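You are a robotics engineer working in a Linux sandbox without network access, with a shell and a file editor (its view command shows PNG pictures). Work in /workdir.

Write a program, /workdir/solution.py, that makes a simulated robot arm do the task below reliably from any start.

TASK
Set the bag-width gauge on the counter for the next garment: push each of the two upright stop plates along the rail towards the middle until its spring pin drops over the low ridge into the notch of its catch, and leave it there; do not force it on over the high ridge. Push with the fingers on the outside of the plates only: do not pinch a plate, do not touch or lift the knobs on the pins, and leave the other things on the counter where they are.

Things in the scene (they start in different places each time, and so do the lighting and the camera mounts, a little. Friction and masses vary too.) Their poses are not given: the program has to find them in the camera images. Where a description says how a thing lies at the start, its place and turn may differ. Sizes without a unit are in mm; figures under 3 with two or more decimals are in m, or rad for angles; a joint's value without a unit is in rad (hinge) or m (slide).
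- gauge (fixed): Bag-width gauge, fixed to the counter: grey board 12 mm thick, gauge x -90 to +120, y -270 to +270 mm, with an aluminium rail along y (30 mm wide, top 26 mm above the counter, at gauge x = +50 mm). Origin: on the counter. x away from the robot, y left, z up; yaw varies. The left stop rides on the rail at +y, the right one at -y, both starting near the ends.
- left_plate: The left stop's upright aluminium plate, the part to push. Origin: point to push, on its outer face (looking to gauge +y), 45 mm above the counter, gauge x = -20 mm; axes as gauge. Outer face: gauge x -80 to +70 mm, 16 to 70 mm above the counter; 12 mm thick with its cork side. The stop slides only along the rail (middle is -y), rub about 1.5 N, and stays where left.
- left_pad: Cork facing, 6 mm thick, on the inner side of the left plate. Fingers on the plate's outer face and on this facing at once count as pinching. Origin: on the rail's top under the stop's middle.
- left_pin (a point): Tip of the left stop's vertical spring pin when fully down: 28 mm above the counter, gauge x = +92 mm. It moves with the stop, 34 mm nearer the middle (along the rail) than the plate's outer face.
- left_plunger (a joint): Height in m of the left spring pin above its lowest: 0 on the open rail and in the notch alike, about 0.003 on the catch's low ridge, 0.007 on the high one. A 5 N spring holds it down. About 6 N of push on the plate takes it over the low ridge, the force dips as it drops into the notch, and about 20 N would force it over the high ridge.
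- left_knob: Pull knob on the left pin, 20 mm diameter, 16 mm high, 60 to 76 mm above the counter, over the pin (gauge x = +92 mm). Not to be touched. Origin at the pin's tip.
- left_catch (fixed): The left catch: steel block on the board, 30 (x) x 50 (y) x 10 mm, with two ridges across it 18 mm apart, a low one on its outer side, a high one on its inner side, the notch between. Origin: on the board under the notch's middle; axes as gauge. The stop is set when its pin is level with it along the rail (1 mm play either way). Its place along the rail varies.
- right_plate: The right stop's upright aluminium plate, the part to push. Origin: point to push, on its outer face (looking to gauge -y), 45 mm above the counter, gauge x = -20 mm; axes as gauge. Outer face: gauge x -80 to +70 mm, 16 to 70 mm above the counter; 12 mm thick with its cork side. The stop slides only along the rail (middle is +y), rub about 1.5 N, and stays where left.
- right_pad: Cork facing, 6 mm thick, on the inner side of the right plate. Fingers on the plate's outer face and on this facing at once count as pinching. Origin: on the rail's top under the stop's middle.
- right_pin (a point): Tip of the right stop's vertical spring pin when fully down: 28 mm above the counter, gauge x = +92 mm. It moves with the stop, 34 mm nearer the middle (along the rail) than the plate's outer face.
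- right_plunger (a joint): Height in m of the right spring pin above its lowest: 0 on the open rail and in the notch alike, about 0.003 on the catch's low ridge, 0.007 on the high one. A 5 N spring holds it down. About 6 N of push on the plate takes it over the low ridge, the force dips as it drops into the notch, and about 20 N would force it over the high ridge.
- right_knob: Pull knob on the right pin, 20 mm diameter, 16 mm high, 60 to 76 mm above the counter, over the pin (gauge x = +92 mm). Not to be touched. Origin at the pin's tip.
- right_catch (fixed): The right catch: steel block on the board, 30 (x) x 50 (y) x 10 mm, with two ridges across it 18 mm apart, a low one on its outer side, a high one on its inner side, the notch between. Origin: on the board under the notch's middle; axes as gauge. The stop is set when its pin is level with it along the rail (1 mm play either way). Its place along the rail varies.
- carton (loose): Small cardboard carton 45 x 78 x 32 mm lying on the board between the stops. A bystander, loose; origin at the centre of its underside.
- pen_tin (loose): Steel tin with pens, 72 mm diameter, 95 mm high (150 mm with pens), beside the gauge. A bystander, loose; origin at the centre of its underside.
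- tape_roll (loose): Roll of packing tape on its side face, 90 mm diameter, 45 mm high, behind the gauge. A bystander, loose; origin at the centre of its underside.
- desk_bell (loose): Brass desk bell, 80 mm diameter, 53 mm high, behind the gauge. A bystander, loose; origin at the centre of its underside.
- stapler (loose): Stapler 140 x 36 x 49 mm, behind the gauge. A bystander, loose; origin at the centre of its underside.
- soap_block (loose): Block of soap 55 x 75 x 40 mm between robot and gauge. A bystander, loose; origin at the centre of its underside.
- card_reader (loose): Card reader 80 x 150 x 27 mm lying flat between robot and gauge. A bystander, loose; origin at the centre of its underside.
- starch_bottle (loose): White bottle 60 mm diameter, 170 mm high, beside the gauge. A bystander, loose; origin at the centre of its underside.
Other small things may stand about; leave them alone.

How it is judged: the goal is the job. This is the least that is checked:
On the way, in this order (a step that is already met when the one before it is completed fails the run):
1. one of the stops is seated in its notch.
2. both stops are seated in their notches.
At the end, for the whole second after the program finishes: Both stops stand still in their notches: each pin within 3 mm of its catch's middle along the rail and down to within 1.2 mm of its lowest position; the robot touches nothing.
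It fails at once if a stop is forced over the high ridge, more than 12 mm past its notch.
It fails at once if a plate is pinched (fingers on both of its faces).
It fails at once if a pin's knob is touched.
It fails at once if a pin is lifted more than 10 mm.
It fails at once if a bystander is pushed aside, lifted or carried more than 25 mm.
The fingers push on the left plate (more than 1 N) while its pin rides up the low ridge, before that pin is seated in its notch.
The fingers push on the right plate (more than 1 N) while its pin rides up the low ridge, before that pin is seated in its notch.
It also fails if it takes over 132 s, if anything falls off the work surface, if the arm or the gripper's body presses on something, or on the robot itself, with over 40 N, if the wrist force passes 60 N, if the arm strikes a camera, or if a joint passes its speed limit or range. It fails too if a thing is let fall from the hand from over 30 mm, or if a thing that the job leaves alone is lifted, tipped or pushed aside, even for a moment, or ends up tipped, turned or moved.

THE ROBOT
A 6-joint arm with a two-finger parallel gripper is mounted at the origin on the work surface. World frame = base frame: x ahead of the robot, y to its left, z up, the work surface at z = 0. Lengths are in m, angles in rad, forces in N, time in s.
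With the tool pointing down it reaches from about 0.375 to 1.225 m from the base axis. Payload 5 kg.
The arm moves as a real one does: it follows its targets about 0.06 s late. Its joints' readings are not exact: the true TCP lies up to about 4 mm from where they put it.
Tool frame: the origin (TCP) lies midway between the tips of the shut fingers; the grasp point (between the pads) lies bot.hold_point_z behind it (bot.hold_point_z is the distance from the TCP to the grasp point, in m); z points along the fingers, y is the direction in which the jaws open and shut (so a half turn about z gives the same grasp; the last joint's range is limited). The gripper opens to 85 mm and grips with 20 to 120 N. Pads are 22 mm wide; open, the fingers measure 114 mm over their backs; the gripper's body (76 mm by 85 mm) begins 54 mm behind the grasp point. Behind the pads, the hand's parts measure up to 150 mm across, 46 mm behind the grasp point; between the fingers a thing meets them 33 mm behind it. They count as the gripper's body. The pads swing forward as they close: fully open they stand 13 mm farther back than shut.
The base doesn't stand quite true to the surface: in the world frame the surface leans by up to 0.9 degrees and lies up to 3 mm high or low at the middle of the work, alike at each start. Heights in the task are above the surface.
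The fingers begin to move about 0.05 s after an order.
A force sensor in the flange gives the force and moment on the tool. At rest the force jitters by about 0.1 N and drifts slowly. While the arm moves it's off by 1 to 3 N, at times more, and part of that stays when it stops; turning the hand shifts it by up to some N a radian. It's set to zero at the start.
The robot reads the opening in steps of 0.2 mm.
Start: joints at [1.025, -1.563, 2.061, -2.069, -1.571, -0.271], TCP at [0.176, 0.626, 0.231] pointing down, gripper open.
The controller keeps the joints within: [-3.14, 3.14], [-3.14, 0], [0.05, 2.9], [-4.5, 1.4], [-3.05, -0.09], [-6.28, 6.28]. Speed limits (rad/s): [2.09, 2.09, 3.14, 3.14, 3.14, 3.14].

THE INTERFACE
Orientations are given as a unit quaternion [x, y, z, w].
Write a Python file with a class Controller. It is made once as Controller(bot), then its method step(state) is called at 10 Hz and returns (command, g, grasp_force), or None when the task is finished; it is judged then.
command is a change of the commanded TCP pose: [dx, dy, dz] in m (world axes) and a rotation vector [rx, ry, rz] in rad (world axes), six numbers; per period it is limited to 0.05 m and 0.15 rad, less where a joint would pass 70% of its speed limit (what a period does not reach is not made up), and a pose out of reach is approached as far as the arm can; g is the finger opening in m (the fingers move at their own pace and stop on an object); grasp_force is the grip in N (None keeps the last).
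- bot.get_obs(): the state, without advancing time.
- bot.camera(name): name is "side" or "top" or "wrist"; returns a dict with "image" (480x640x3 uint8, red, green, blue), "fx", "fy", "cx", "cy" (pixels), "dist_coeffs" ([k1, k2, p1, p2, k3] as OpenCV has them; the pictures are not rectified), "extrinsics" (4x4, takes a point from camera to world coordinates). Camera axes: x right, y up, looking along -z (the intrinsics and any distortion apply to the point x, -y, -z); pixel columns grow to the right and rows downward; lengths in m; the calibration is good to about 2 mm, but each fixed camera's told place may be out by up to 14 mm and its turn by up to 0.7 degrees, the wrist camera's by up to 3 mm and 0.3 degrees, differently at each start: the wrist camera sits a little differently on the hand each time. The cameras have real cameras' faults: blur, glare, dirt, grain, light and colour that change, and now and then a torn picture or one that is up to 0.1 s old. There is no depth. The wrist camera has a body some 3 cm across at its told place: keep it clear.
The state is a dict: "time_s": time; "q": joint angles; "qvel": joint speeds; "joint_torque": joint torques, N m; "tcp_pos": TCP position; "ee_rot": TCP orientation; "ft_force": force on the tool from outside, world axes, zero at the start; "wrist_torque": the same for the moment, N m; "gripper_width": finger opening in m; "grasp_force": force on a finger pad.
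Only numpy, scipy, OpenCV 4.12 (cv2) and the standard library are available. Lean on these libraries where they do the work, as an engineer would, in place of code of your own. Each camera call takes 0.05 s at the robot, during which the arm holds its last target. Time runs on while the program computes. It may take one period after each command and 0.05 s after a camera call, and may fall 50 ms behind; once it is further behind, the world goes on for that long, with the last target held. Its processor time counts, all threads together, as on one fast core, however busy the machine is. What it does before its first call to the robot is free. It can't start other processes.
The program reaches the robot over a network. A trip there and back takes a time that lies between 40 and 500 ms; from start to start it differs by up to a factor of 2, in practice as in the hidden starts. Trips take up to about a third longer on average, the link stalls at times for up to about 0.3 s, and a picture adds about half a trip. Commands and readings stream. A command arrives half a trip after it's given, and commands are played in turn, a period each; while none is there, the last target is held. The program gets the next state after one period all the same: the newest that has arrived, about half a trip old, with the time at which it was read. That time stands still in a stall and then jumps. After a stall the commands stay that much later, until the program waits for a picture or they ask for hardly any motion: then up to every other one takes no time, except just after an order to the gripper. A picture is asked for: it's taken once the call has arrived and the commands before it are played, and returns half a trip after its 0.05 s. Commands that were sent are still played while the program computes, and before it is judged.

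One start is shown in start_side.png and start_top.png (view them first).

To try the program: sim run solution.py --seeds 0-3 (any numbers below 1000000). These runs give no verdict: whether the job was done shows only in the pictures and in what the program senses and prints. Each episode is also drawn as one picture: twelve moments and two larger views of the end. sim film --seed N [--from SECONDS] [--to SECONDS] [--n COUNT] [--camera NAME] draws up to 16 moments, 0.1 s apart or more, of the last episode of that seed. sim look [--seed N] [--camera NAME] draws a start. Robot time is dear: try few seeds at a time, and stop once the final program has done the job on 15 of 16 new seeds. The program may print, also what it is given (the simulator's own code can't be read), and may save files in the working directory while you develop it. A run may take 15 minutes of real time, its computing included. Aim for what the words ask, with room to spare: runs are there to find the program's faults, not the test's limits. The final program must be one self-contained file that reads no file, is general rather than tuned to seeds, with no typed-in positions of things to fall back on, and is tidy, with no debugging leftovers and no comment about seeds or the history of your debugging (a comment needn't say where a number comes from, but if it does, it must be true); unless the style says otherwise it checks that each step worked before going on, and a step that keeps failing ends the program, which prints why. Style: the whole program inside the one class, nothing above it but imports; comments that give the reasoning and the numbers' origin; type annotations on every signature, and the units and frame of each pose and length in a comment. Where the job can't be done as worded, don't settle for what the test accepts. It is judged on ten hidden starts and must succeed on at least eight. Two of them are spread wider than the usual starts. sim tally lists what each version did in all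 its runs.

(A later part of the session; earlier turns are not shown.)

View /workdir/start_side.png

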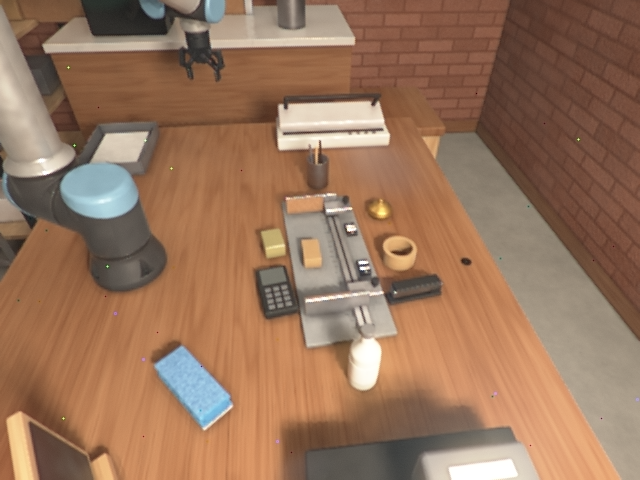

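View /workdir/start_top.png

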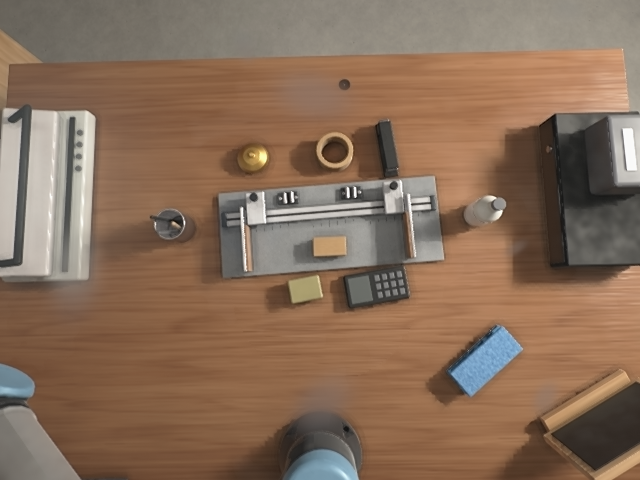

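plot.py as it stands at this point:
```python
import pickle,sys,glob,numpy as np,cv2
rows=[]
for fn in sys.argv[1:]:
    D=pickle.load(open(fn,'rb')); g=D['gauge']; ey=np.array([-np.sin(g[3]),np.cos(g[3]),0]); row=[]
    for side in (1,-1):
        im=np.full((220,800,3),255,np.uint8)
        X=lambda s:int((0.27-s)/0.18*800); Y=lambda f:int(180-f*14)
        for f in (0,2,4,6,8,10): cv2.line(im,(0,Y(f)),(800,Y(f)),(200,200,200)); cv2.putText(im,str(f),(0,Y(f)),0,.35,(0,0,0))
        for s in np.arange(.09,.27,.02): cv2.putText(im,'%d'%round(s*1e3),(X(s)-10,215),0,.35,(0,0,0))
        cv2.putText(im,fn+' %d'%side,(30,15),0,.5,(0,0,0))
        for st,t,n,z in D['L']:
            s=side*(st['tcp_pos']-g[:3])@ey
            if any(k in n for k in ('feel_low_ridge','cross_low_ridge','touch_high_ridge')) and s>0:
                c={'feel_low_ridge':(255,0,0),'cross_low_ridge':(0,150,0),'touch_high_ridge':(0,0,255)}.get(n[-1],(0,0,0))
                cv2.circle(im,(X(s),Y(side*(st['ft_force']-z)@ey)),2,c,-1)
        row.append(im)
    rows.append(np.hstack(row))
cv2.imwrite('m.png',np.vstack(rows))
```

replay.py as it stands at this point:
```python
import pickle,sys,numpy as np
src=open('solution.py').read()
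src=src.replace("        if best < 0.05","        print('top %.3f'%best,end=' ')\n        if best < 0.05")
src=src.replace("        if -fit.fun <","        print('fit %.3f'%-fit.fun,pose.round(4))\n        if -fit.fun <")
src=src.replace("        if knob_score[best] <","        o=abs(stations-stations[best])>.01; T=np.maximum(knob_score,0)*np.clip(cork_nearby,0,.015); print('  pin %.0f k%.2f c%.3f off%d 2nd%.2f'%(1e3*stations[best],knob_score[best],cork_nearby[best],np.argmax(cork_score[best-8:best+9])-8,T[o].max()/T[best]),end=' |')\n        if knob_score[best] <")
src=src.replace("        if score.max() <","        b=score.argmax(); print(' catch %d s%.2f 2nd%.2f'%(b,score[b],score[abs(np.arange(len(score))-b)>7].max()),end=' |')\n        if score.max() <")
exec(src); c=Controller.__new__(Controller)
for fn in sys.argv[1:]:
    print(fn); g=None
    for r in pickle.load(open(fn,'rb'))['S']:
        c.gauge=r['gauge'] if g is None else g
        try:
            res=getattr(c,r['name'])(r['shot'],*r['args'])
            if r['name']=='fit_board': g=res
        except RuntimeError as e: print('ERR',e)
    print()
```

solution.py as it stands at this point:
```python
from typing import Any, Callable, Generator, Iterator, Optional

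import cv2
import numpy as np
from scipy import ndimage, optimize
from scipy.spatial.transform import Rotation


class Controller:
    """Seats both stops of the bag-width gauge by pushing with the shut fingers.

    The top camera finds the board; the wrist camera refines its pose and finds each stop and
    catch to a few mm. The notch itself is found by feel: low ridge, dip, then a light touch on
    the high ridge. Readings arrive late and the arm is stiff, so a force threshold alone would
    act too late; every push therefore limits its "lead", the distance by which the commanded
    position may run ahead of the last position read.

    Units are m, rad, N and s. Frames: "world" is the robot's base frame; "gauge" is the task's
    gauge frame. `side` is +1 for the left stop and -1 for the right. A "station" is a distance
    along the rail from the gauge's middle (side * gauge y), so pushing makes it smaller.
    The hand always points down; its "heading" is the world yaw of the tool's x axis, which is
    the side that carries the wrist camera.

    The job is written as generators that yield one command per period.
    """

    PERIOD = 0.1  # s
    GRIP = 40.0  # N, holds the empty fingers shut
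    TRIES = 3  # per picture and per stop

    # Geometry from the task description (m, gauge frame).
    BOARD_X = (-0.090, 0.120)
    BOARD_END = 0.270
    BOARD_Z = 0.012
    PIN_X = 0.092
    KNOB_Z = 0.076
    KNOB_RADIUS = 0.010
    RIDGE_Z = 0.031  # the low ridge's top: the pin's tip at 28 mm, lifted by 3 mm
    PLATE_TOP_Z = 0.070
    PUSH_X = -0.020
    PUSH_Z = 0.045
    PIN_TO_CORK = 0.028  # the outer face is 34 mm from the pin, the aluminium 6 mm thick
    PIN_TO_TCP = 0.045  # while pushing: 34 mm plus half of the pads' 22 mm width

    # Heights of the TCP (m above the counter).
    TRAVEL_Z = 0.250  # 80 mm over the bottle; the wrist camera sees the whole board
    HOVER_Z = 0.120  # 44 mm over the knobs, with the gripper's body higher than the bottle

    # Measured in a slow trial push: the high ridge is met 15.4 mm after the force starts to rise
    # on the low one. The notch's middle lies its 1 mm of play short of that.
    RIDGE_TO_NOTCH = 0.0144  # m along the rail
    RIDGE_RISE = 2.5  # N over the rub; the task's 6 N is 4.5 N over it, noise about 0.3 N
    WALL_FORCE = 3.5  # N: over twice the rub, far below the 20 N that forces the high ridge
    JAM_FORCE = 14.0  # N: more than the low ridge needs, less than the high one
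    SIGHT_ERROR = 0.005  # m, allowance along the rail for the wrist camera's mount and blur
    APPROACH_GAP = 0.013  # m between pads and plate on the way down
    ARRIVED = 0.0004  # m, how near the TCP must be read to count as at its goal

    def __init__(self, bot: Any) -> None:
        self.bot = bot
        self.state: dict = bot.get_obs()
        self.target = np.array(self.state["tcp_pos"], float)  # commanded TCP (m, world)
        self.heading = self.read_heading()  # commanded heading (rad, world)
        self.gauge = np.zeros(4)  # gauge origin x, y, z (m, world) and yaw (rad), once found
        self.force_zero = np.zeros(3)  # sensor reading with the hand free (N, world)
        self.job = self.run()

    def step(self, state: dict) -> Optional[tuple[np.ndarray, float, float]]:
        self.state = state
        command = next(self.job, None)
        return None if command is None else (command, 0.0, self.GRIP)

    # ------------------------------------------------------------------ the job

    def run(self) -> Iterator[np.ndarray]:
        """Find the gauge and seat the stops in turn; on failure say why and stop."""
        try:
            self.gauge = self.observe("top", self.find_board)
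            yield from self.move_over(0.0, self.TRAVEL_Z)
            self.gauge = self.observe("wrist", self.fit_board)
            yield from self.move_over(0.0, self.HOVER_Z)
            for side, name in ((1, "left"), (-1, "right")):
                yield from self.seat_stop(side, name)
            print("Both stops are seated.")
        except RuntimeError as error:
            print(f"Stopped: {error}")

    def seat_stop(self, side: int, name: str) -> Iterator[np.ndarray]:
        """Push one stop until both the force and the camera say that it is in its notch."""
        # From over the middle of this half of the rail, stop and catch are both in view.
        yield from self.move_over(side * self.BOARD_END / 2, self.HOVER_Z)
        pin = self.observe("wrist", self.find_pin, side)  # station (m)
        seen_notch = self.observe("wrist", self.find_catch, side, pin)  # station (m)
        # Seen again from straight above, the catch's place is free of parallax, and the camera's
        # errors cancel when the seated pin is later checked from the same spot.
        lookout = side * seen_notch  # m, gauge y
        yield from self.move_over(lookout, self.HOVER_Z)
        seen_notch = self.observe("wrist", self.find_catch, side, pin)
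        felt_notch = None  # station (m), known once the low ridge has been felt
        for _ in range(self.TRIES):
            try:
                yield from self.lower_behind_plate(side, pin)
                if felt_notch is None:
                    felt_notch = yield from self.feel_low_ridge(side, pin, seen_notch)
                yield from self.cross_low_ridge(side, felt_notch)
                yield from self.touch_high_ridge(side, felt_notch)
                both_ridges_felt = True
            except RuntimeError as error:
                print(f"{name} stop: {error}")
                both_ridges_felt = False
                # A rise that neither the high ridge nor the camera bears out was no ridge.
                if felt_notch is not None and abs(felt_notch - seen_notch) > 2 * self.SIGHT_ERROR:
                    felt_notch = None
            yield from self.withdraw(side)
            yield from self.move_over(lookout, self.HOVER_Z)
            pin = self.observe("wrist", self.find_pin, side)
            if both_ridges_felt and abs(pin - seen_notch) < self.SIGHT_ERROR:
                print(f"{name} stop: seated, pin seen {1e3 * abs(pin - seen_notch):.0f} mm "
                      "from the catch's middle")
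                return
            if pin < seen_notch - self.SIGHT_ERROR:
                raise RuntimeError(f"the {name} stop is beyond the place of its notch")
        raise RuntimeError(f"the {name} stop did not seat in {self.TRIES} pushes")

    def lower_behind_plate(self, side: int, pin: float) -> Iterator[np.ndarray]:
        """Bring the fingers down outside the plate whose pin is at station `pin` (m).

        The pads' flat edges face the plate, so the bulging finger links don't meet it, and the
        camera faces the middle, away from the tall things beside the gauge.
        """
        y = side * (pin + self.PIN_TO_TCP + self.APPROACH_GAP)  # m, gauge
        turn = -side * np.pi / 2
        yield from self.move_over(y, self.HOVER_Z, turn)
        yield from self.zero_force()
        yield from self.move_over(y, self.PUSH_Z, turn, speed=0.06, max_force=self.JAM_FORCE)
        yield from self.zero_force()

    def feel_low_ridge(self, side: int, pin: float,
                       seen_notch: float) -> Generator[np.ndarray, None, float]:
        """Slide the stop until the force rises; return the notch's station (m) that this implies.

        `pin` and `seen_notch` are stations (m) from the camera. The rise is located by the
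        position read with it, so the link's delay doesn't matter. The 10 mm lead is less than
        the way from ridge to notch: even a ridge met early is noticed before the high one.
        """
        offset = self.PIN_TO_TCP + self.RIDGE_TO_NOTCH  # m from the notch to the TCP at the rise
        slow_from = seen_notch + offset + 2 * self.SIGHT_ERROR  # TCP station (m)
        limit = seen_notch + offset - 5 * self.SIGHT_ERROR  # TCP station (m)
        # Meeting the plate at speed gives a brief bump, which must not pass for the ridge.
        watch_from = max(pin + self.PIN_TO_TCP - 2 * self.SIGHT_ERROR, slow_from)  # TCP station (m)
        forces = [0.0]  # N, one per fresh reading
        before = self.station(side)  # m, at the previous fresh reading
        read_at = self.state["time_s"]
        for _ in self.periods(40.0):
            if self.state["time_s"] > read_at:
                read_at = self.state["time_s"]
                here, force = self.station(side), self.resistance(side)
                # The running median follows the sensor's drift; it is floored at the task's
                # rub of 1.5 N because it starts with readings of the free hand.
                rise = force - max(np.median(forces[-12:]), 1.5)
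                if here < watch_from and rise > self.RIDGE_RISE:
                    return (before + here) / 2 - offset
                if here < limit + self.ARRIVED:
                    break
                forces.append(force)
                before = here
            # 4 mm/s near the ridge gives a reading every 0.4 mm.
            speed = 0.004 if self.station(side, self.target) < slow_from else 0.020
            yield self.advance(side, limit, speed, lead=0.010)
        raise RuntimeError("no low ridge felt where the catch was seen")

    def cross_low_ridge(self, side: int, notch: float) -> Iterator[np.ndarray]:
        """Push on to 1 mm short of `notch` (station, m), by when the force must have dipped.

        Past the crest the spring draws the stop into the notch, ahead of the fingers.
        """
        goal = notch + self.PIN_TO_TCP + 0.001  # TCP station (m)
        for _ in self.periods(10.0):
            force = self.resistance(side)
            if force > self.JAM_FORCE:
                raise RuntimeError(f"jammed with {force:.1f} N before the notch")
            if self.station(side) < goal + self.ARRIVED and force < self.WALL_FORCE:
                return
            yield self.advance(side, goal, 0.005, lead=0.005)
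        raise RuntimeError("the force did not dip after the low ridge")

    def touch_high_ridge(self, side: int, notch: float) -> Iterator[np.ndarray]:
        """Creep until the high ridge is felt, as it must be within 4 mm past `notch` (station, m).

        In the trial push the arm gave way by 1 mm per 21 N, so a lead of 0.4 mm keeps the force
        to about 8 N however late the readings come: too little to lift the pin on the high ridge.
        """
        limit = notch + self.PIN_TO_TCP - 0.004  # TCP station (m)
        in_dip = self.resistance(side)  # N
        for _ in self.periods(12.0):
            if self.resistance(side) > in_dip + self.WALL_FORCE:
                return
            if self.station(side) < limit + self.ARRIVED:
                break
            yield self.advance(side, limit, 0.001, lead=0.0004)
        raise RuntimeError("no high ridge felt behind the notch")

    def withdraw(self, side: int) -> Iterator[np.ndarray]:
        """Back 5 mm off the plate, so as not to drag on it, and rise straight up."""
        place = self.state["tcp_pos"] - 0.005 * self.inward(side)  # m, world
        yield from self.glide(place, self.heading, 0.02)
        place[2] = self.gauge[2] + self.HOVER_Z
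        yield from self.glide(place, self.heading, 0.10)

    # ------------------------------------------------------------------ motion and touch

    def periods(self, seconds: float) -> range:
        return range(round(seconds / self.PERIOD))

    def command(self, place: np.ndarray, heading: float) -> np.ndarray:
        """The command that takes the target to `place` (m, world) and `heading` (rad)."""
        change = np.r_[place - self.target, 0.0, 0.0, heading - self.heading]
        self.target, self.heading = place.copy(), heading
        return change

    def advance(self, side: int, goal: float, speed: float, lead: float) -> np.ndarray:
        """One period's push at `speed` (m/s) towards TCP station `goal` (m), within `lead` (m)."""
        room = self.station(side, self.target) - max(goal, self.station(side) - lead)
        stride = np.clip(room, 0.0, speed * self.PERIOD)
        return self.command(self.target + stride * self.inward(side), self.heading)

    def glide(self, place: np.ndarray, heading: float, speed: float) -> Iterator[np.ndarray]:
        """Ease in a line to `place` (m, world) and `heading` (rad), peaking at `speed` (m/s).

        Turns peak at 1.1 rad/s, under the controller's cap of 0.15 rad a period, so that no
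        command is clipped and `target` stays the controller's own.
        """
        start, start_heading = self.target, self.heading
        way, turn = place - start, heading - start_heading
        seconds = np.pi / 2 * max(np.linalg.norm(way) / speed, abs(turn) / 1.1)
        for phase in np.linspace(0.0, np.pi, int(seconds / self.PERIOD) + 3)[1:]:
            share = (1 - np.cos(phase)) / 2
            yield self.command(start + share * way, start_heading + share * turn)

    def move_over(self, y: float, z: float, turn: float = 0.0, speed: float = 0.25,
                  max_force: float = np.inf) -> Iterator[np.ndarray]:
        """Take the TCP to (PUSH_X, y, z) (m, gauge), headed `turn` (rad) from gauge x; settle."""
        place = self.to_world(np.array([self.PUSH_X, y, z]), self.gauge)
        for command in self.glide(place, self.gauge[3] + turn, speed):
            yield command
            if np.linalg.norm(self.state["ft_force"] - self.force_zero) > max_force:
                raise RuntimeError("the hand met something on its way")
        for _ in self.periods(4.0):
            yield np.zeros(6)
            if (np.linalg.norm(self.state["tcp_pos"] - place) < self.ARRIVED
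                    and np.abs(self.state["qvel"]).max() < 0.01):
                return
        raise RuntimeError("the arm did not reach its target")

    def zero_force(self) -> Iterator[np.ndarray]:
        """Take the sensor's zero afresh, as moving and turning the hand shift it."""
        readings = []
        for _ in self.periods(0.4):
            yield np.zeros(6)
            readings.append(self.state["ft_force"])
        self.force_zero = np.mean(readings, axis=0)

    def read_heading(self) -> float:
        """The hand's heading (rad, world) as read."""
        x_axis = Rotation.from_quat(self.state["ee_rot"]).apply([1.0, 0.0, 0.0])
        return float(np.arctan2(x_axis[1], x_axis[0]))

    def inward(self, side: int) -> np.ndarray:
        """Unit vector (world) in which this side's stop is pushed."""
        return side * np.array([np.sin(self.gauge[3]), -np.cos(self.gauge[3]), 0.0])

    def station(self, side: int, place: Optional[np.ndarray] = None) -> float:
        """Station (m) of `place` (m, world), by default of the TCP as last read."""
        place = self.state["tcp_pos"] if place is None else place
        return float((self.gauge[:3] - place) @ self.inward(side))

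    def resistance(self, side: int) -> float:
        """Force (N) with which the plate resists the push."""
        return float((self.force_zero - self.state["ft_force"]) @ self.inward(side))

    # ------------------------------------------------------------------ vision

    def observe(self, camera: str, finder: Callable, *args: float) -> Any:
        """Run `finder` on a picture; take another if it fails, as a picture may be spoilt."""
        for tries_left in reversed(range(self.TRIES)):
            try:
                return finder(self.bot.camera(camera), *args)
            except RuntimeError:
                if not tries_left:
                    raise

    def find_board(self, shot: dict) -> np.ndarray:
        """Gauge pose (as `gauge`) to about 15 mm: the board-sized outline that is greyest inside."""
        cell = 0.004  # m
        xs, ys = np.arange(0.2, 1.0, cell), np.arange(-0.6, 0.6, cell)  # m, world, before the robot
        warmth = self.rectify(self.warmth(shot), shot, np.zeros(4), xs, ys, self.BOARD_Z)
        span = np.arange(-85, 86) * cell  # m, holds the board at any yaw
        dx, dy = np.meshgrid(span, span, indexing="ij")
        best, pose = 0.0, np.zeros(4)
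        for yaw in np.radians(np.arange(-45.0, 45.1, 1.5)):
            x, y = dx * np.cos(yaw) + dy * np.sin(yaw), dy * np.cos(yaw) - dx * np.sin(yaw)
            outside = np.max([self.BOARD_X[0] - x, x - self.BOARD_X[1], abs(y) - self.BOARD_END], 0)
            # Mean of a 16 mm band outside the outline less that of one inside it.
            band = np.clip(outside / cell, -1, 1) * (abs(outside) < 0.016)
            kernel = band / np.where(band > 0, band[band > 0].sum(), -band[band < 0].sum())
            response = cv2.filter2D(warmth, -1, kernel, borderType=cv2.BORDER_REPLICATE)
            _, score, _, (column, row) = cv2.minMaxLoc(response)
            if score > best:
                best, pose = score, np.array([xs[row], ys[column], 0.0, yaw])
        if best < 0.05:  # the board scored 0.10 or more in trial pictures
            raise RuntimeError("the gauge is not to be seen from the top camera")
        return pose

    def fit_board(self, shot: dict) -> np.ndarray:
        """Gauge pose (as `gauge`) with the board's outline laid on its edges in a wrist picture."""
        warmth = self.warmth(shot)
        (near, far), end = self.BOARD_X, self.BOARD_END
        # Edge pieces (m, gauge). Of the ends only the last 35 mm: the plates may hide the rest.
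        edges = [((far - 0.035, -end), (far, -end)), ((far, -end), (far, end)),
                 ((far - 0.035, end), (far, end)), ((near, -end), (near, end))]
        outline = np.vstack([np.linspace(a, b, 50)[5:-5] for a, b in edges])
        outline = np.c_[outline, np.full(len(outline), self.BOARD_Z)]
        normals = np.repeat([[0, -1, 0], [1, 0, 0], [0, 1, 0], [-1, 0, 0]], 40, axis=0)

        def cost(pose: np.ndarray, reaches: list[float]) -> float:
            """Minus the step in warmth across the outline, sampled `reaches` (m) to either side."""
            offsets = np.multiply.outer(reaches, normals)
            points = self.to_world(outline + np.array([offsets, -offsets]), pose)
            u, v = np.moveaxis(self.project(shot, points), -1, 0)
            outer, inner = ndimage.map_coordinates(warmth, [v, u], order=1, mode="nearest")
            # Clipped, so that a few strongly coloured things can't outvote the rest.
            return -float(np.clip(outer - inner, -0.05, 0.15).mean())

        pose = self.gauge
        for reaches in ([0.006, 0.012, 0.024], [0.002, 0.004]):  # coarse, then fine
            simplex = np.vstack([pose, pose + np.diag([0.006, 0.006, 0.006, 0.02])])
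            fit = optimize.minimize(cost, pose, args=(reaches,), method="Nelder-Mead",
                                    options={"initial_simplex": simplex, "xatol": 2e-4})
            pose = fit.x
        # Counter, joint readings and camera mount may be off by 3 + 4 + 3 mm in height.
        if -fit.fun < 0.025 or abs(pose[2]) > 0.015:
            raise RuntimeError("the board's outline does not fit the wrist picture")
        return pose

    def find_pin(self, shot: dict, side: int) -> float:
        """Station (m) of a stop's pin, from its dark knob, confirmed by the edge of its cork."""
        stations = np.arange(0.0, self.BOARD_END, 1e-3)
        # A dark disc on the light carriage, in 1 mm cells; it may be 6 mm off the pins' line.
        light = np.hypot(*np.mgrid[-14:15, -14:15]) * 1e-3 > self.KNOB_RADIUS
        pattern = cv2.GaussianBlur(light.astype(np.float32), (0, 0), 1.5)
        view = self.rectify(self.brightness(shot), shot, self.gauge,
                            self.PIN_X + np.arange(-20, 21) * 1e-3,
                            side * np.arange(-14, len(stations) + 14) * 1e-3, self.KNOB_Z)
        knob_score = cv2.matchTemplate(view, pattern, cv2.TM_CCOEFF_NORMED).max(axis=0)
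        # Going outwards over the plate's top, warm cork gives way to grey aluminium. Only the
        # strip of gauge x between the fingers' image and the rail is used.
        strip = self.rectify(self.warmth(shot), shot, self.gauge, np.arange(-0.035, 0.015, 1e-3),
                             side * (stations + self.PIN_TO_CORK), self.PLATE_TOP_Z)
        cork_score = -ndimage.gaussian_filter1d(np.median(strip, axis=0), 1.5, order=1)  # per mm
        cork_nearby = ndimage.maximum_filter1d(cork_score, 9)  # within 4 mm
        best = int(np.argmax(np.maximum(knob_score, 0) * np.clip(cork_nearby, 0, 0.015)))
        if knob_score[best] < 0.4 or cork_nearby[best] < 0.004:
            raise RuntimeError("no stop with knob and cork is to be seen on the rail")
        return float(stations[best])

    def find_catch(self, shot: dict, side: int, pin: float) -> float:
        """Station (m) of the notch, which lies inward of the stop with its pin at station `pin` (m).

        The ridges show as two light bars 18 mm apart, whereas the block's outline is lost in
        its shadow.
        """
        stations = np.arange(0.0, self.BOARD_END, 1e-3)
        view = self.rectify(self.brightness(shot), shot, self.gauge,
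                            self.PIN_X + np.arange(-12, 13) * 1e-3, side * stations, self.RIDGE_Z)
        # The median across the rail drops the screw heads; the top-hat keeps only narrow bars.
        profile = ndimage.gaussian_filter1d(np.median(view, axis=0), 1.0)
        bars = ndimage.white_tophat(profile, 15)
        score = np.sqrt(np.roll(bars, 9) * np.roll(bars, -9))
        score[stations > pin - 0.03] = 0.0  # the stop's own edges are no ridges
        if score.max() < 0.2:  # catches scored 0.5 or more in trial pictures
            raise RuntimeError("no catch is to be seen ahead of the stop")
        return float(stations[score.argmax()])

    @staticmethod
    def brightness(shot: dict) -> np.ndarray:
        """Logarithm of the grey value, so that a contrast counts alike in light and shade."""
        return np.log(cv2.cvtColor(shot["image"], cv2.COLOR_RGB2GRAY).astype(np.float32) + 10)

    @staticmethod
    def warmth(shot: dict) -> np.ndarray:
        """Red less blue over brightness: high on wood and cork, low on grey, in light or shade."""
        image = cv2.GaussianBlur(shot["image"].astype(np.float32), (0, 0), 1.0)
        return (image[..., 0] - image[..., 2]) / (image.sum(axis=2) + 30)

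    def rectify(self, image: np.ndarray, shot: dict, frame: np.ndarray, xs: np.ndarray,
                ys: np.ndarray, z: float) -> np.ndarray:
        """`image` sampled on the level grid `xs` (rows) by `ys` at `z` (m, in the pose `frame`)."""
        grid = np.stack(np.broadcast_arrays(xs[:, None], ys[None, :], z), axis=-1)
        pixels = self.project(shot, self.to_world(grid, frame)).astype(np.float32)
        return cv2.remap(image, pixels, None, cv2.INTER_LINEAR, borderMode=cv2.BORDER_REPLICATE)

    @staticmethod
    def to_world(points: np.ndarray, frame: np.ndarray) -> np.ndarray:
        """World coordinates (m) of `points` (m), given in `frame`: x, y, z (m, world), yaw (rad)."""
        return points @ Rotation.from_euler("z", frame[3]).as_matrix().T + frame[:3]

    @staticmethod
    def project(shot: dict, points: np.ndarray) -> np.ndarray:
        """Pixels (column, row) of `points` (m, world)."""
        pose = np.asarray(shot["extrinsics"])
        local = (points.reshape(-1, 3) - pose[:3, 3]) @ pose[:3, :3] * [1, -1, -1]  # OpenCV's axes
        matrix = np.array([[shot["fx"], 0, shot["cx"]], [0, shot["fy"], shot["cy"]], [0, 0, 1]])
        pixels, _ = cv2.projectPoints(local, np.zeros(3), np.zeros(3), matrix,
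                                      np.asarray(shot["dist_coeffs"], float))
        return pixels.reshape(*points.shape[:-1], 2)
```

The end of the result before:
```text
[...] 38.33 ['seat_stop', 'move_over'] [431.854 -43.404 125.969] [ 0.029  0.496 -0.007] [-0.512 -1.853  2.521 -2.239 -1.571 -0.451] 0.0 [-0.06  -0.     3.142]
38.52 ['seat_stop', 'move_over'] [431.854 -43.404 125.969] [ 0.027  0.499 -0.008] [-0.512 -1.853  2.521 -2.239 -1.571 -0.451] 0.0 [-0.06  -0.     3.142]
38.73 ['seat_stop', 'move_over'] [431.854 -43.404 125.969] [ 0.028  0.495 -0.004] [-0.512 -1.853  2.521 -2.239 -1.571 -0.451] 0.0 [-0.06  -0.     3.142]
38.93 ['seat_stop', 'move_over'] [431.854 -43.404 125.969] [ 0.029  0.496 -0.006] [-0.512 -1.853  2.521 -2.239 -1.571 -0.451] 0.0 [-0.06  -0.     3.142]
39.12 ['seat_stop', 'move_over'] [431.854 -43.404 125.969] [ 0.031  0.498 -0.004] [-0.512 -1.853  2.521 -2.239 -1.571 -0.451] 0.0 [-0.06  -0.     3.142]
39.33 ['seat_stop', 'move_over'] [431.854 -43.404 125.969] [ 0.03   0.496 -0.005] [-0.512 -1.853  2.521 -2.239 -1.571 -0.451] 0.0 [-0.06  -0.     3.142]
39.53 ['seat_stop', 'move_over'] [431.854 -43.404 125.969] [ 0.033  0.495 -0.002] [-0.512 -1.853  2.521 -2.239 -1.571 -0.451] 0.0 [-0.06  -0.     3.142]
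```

```bash
cd /workdir; python3 - <<'E'
s=open('solution.py').read()
def between(a,b,new):
    global s
    i=s.index(a); j=s.index(b,i); s=s[:i]+new+s[j:]
def rep(a,b):
    global s
    assert s.count(a)==1,a
    s=s.replace(a,b)
between('        """Take the TCP to (PUSH_X','        raise RuntimeError("the arm did not','''        """Take the TCP to (PUSH_X, y, z) (m, gauge), headed `turn` (rad) from gauge x, and settle.

        `speed` is in m/s. The move is given up if the force passes `max_force` (N).
        """
        place = self.to_world(np.array([self.PUSH_X, y, z]), self.gauge)  # m, world
        for _ in range(self.TRIES):
            settling = (np.zeros(6) for _ in self.periods(3.0))
            for command in chain(self.glide(place, self.gauge[3] + turn, speed), settling):
                yield command
                if np.linalg.norm(self.state["ft_force"] - self.force_zero) > max_force:
                    raise RuntimeError("the hand met something on its way")
                if (not command.any() and np.abs(self.state["qvel"]).max() < 0.01
                        and np.linalg.norm(self.state["tcp_pos"] - place) < self.ARRIVED):
                    return
            # What a clipped command leaves undone is never made up: aim again from the reading.
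            self.target, self.heading = np.array(self.state["tcp_pos"]), self.read_heading()
''')
rep("from typing import","from itertools import chain\nfrom typing import")
rep("# per picture and per stop","# per picture, per move and per stop")
rep("1 mm per 21 N, so a lead of 0.4 mm keeps the force\n        to about 8 N however late the readings come: too little to lift the pin on the high ridge.","about 1 mm per 20 N, so a lead of 0.4 mm keeps the\n        force to about 8 N however late the readings come: too little to climb the high ridge.")
rep('''Turns peak at 1.1 rad/s, under the controller's cap of 0.15 rad a period, so that no
        command is clipped and `target` stays the controller's own.''','''Turns peak at 1.1 rad/s, under the controller's cap of 0.15 rad a period.''')
rep("Gauge pose (as `gauge`) to about 15 mm: the board-sized outline that is greyest inside.","Rough gauge pose (as `gauge`): the board-sized outline that is greyest inside.")
rep("Station (m) of the notch, which lies inward of the stop with its pin at station `pin` (m).","Station (m) of the notch, which lies inward of the stop's pin at station `pin` (m).")
rep("World coordinates (m) of `points` (m), given in `frame`: x, y, z (m, world), yaw (rad).","`points` (m) taken to the world from `frame`: x, y, z (m, world) and yaw (rad).")
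rep("    def periods(self, seconds: float) -> range:\n",'    def periods(self, seconds: float) -> range:\n        """One turn for each period in `seconds`."""\n')
rep("        self.state = state\n        command",'        """Play the job\'s next command (m and rad, world); the fingers stay shut throughout."""\n        self.state = state\n        command')
open('solution.py','w').write(s)
E
awk 'length>100' solution.py; mv data/r0* old/; (cat solution.py devtail.py; tail -9 fault.py) > f2.py; sim run f2.py --seeds 8; python3 plot.py data/r*; python3 replay.py data/r*
```

View /workdir/m.png

```text
seed 8: ran (97.42 s, 0.21 s of it while the program computed)
  peaks (forces smoothed over 0.04 s; joint_speed as a share of its limit): {'wrist_N': 9.5, 'joint_speed': 0.42}
  printed:
      0.0 find_board [ 0.448  -0.104   0.     -0.0785]
      6.2 fit_board [ 0.4488 -0.0955  0.006  -0.0601]
      10.0 find_pin 0.192
      10.0 find_catch 0.051
      12.7 find_catch 0.049
    left stop: injected fault on the low ridge
      39.2 find_pin 0.061
      60.4 find_pin 0.052
    left stop: seated, pin seen 3 mm from the catch's middle
      63.0 find_pin 0.2
      63.0 find_catch 0.057
      65.6 find_catch 0.054
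      95.2 find_pin 0.051
    right stop: seated, pin seen 3 mm from the catch's middle
    Both stops are seated.
    data/r000_44875.pkl
seed 8 drawn, picture: /workdir/pics/film_16_8.png
1 run
data/r000_44875.pkl
top 0.140 fit 0.089 [ 0.4488 -0.0955  0.006  -0.0601]
  pin 192 k0.82 c0.026 off0 2nd0.05 | catch 51 s1.08 2nd0.29 | catch 49 s1.34 2nd0.23 |  pin 61 k0.91 c0.026 off-1 2nd0.03 |  pin 52 k0.93 c0.025 off-2 2nd0.27 |  pin 200 k0.74 c0.021 off2 2nd0.06 | catch 57 s1.14 2nd0.05 | catch 54 s1.31 2nd0.11 |  pin 51 k0.92 c0.024 off1 2nd0.16 |
```

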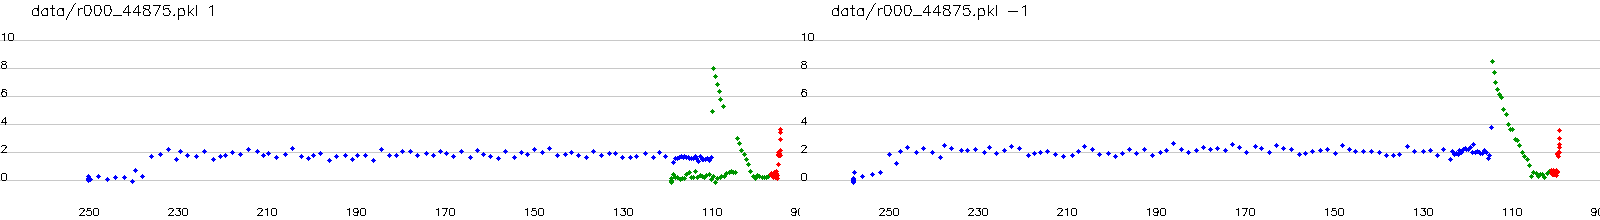

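```bash
cd /workdir; python3 - <<'E'
s=open('solution.py').read()
def between(a,b,new):
    global s
    i=s.index(a); j=s.index(b,i); s=s[:i]+new+s[j:]
between("            if both_ridges_felt and abs","                raise RuntimeError(f\"the {name} stop is beyond",'''            # Side light shifts the seen notch and the camera's mount the felt one, each by some
            # mm in the picture, so the pin has to stand at either of the two.
            short = min((pin - notch for notch in (seen_notch, felt_notch) if notch is not None),
                        key=abs)  # m short of the notch
            if both_ridges_felt and abs(short) < self.SIGHT_ERROR:
                print(f"{name} stop: seated; notch seen at {1e3 * seen_notch:.0f} mm and felt at "
                      f"{1e3 * felt_notch:.0f} mm, pin seen at {1e3 * pin:.0f} mm")
                return
            if short < -self.SIGHT_ERROR:
''')
s=s.replace('''        # Seen again from straight above, the catch's place is free of parallax, and the camera's
        # errors cancel when the seated pin is later checked from the same spot.
''','''        # From straight above, the catch, and later the seated pin, are seen free of parallax.
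''')
s=s.replace('''            # Side light shifts the seen notch and the camera's mount the felt one, each by some
            # mm in the picture, so the pin has to stand at either of the two.
''','''            # Against the pin's image, both the seen and the felt notch may be off by some mm
            # (highlights on the ridges, the camera's mount), so either may vouch for it.
''')
open('solution.py','w').write(s)
E
awk 'length>100' solution.py; sim run solution.py --seeds 100-103;  sim run solution.py --seeds 104-107
```

```text
seed 100: ran (68.07 s, 0.23 s of it while the program computed)
  peaks (forces smoothed over 0.04 s; joint_speed as a share of its limit): {'wrist_N': 7.84, 'joint_speed': 0.4}
  printed:
    left stop: seated; notch seen at 49 mm and felt at 50 mm, pin seen at 51 mm
    right stop: seated; notch seen at 64 mm and felt at 65 mm, pin seen at 62 mm
    Both stops are seated.
seed 101: ran (68.47 s, 0.23 s of it while the program computed)
  peaks (forces smoothed over 0.04 s; joint_speed as a share of its limit): {'wrist_N': 8.59, 'joint_speed': 0.42}
  printed:
    left stop: seated; notch seen at 52 mm and felt at 54 mm, pin seen at 55 mm
    right stop: seated; notch seen at 89 mm and felt at 89 mm, pin seen at 86 mm
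    Both stops are seated.
seed 102: ran (65.54 s, 0.23 s of it while the program computed)
  peaks (forces smoothed over 0.04 s; joint_speed as a share of its limit): {'wrist_N': 9.17, 'joint_speed': 0.39}
  printed:
    left stop: seated; notch seen at 98 mm and felt at 100 mm, pin seen at 101 mm
    right stop: seated; notch seen at 62 mm and felt at 63 mm, pin seen at 59 mm
    Both stops are seated.
seed 103: ran (67.62 s, 0.24 s of it while the program computed)
  peaks (forces smoothed over 0.04 s; joint_speed as a share of its limit): {'wrist_N': 8.5, 'joint_speed': 0.39}
  printed:
    left stop: seated; notch seen at 55 mm and felt at 59 mm, pin seen at 58 mm
    right stop: seated; notch seen at 84 mm and felt at 83 mm, pin seen at 82 mm
    Both stops are seated.
seed 100 drawn, picture: /workdir/pics/film_20_100.png
seed 101 drawn, picture: /workdir/pics/film_20_101.png
seed 102 drawn, picture: /workdir/pics/film_20_102.png
seed 103 drawn, picture: /workdir/pics/film_20_103.png
4 run
seed 104: ran (65.28 s, 0.24 s of it while the program computed)
  peaks (forces smoothed over 0.04 s; joint_speed as a share of its limit): {'wrist_N': 9.83, 'joint_speed': 0.4}
  printed:
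    left stop: seated; notch seen at 94 mm and felt at 95 mm, pin seen at 97 mm
    right stop: seated; notch seen at 59 mm and felt at 60 mm, pin seen at 56 mm
    Both stops are seated.
seed 105: ran (63.61 s, 0.26 s of it while the program computed)
  peaks (forces smoothed over 0.04 s; joint_speed as a share of its limit): {'wrist_N': 8.05, 'joint_speed': 0.4}
  printed:
    left stop: seated; notch seen at 102 mm and felt at 106 mm, pin seen at 105 mm
    right stop: seated; notch seen at 59 mm and felt at 57 mm, pin seen at 57 mm
    Both stops are seated.
seed 106: ran (75.96 s, 0.23 s of it while the program computed)
  peaks (forces smoothed over 0.04 s; joint_speed as a share of its limit): {'wrist_N': 9.33, 'joint_speed': 0.39}
  printed:
    left stop: seated; notch seen at 56 mm and felt at 57 mm, pin seen at 57 mm
    right stop: seated; notch seen at 107 mm and felt at 109 mm, pin seen at 106 mm
    Both stops are seated.
seed 107: ran (74.0 s, 0.22 s of it while the program computed)
  peaks (forces smoothed over 0.04 s; joint_speed as a share of its limit): {'wrist_N': 7.94, 'joint_speed': 0.39}
  printed:
    left stop: seated; notch seen at 94 mm and felt at 95 mm, pin seen at 95 mm
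    right stop: seated; notch seen at 90 mm and felt at 91 mm, pin seen at 89 mm
    Both stops are seated.
seed 104 drawn, picture: /workdir/pics/film_24_104.png
seed 105 drawn, picture: /workdir/pics/film_24_105.png
seed 106 drawn, picture: /workdir/pics/film_24_106.png
seed 107 drawn, picture: /workdir/pics/film_24_107.png
4 run
```

```bash
cd /workdir; sim run solution.py --seeds 108-111;  sim run solution.py --seeds 112-115; python3 - <<'E'
import cv2,glob,numpy as np
W=[];T=[]
for s in range(100,116):
    im=cv2.imread(sorted(glob.glob(f'pics/film_*_{s}.png'))[-1])
    W.append(cv2.resize(im[675:1025,:600],(480,280)))
    T.append(np.hstack([im[20:225,60:300],im[470:675,960:1200]]))
g=lambda L:np.vstack([np.hstack(L[i:i+4]) for i in range(0,16,4)])
cv2.imwrite('m.png',g(W)); cv2.imwrite('m2.png',g(T))
E
sim tally
```

View /workdir/m.png

View /workdir/m2.png

```text
seed 108: ran (62.12 s, 0.25 s of it while the program computed)
  peaks (forces smoothed over 0.04 s; joint_speed as a share of its limit): {'wrist_N': 8.4, 'joint_speed': 0.39}
  printed:
    left stop: seated; notch seen at 70 mm and felt at 71 mm, pin seen at 72 mm
    right stop: seated; notch seen at 94 mm and felt at 95 mm, pin seen at 91 mm
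    Both stops are seated.
seed 109: ran (75.85 s, 0.23 s of it while the program computed)
  peaks (forces smoothed over 0.04 s; joint_speed as a share of its limit): {'wrist_N': 10.3, 'joint_speed': 0.41}
  printed:
    left stop: seated; notch seen at 85 mm and felt at 90 mm, pin seen at 88 mm
    right stop: seated; notch seen at 88 mm and felt at 86 mm, pin seen at 86 mm
    Both stops are seated.
seed 110: ran (66.78 s, 0.28 s of it while the program computed)
  peaks (forces smoothed over 0.04 s; joint_speed as a share of its limit): {'wrist_N': 9.97, 'joint_speed': 0.39}
  printed:
    left stop: seated; notch seen at 105 mm and felt at 107 mm, pin seen at 108 mm
    right stop: seated; notch seen at 53 mm and felt at 53 mm, pin seen at 50 mm
    Both stops are seated.
seed 111: ran (64.38 s, 0.26 s of it while the program computed)
  peaks (forces smoothed over 0.04 s; joint_speed as a share of its limit): {'wrist_N': 9.46, 'joint_speed': 0.38}
  printed:
    left stop: seated; notch seen at 84 mm and felt at 86 mm, pin seen at 86 mm
    right stop: seated; notch seen at 76 mm and felt at 76 mm, pin seen at 73 mm
    Both stops are seated.
seed 108 drawn, picture: /workdir/pics/film_28_108.png
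seed 109 drawn, picture: /workdir/pics/film_28_109.png
seed 110 drawn, picture: /workdir/pics/film_28_110.png
seed 111 drawn, picture: /workdir/pics/film_28_111.png
4 run
seed 112: ran (68.24 s, 0.24 s of it while the program computed)
  peaks (forces smoothed over 0.04 s; joint_speed as a share of its limit): {'wrist_N': 8.43, 'joint_speed': 0.39}
  printed:
    left stop: seated; notch seen at 75 mm and felt at 79 mm, pin seen at 78 mm
    right stop: seated; notch seen at 69 mm and felt at 68 mm, pin seen at 67 mm
    Both stops are seated.
seed 113: ran (71.78 s, 0.24 s of it while the program computed)
  peaks (forces smoothed over 0.04 s; joint_speed as a share of its limit): {'wrist_N': 8.39, 'joint_speed': 0.39}
  printed:
    left stop: seated; notch seen at 84 mm and felt at 86 mm, pin seen at 87 mm
    right stop: seated; notch seen at 102 mm and felt at 101 mm, pin seen at 99 mm
    Both stops are seated.
seed 114: ran (70.66 s, 0.18 s of it while the program computed)
  peaks (forces smoothed over 0.04 s; joint_speed as a share of its limit): {'wrist_N': 8.52, 'joint_speed': 0.41}
  printed:
    left stop: seated; notch seen at 102 mm and felt at 104 mm, pin seen at 105 mm
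    right stop: seated; notch seen at 62 mm and felt at 62 mm, pin seen at 60 mm
    Both stops are seated.
seed 115: ran (63.4 s, 0.23 s of it while the program computed)
  peaks (forces smoothed over 0.04 s; joint_speed as a share of its limit): {'wrist_N': 10.1, 'joint_speed': 0.39}
  printed:
    left stop: seated; notch seen at 92 mm and felt at 94 mm, pin seen at 95 mm
    right stop: seated; notch seen at 103 mm and felt at 104 mm, pin seen at 101 mm
    Both stops are seated.
seed 112 drawn, picture: /workdir/pics/film_32_112.png
seed 113 drawn, picture: /workdir/pics/film_32_113.png
seed 114 drawn, picture: /workdir/pics/film_32_114.png
seed 115 drawn, picture: /workdir/pics/film_32_115.png
4 run
version 1, probe0.py: 1 runs, on seeds 1; peak wrist force 0 N, highest fall 0 mm, largest shift of a thing to be left alone 0 mm
version 2, probe1.py: 2 runs, on seeds 1-2; peak wrist force 2 N, highest fall 0 mm, largest shift of a thing to be left alone 0 mm
version 3, probe2.py: 1 runs, on seeds 2; peak wrist force 30 N, highest fall 0 mm, largest shift of a thing to be left alone 0 mm
version 4, dev.py: 4 runs, on seeds 0-3; peak wrist force 10 N, highest fall 0 mm, largest shift of a thing to be left alone 0 mm
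version 5, dev.py: 6 runs, on seeds 0-1,4-7; peak wrist force 10 N, highest fall 0 mm, largest shift of a thing to be left alone 0 mm
version 6, fault.py: 1 runs, on seeds 8; peak wrist force 8 N, highest fall 0 mm, largest shift of a thing to be left alone 0 mm
version 7, f2.py: 1 runs, on seeds 8; peak wrist force 10 N, highest fall 0 mm, largest shift of a thing to be left alone 0 mm
version 8, solution.py as it stands: 16 runs, on seeds 100-115; peak wrist force 10 N, highest fall 0 mm, largest shift of a thing to be left alone 0 mm
```

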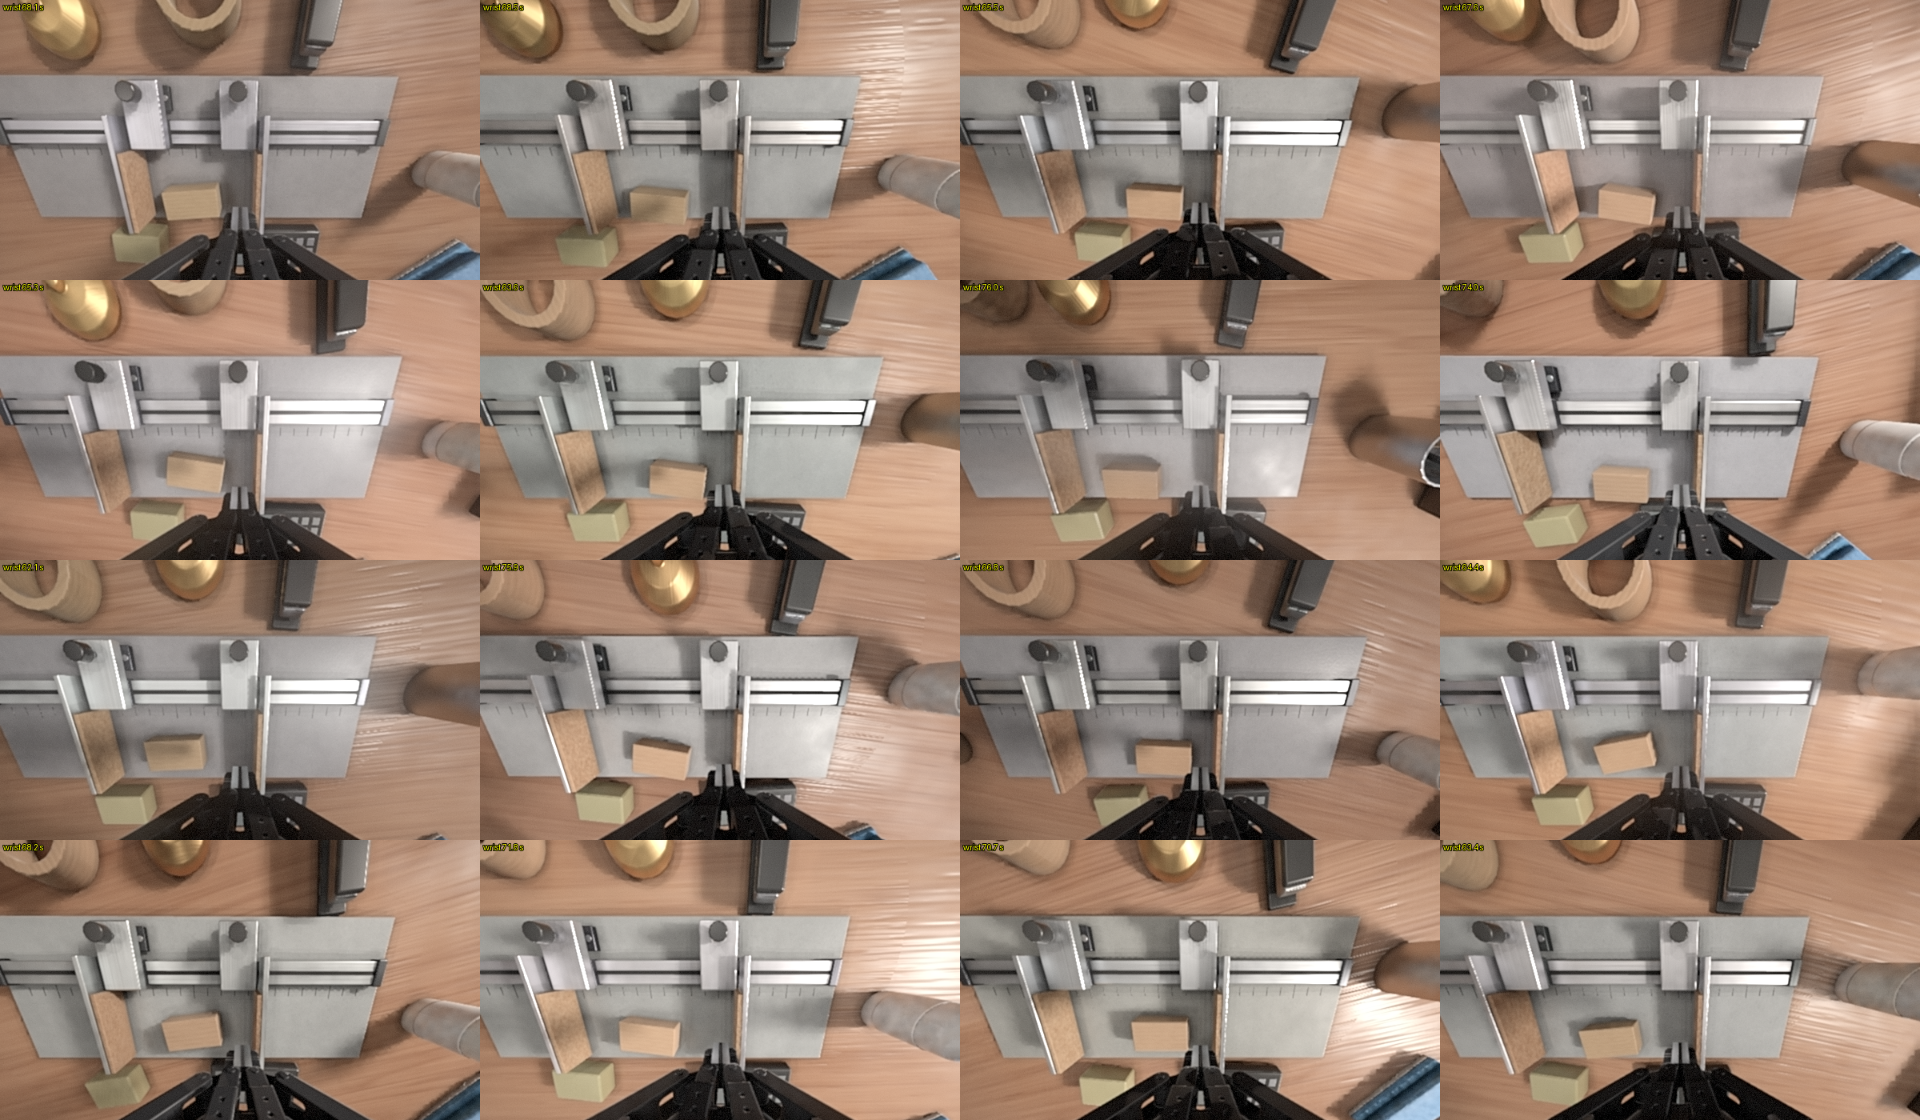

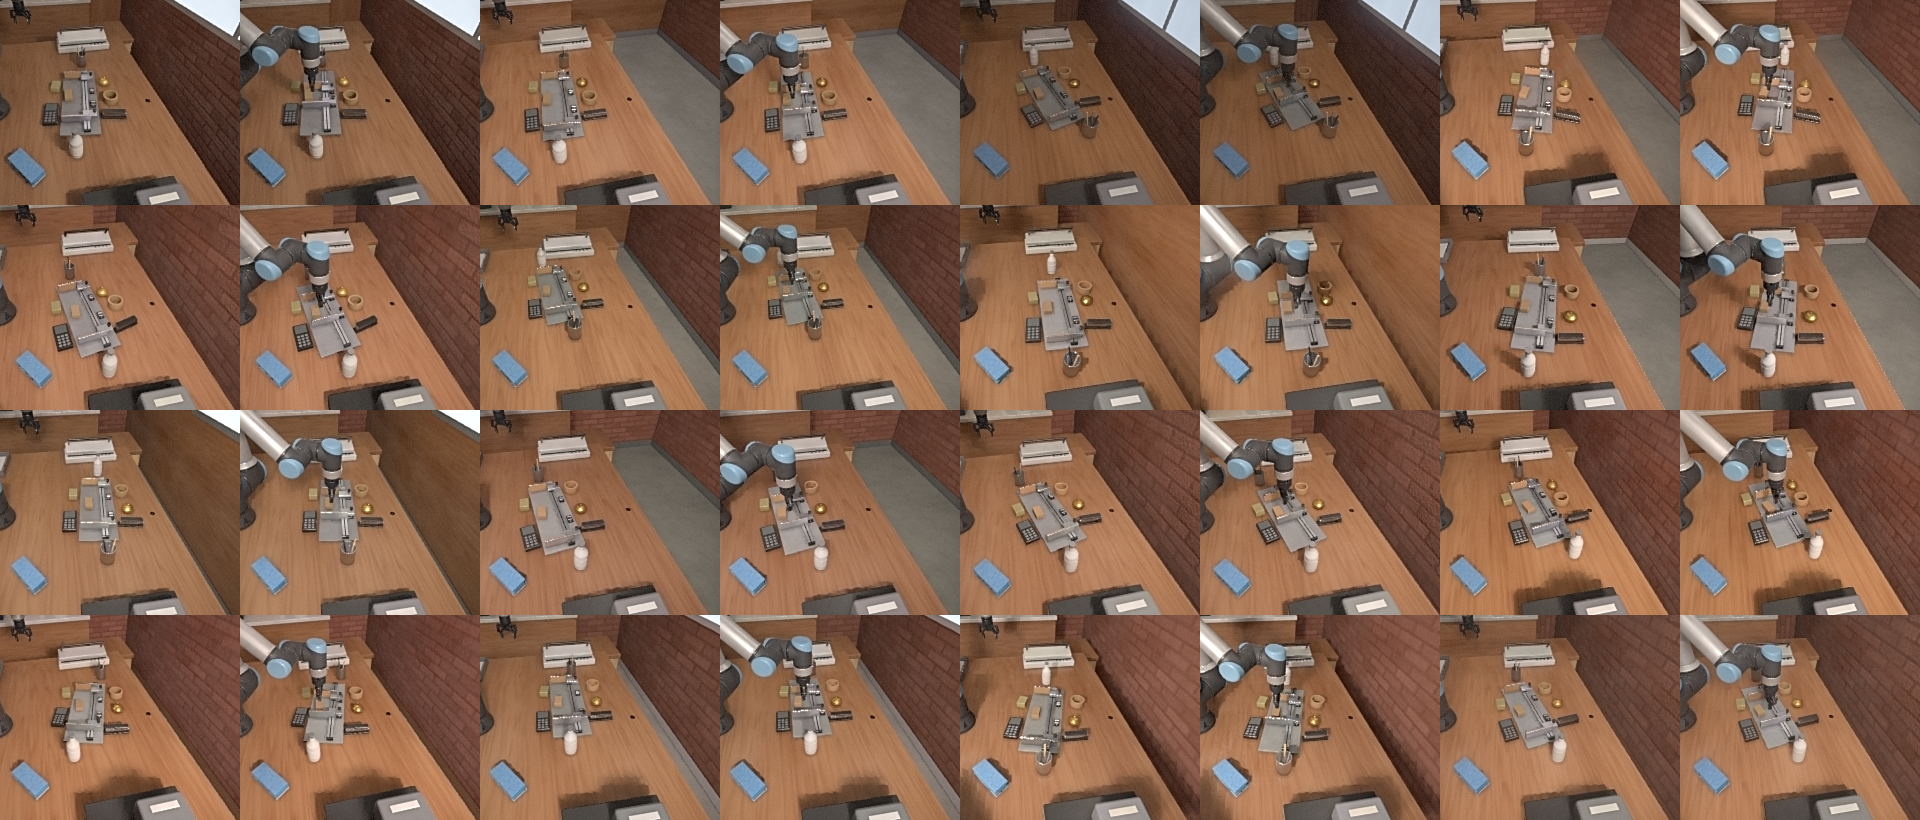

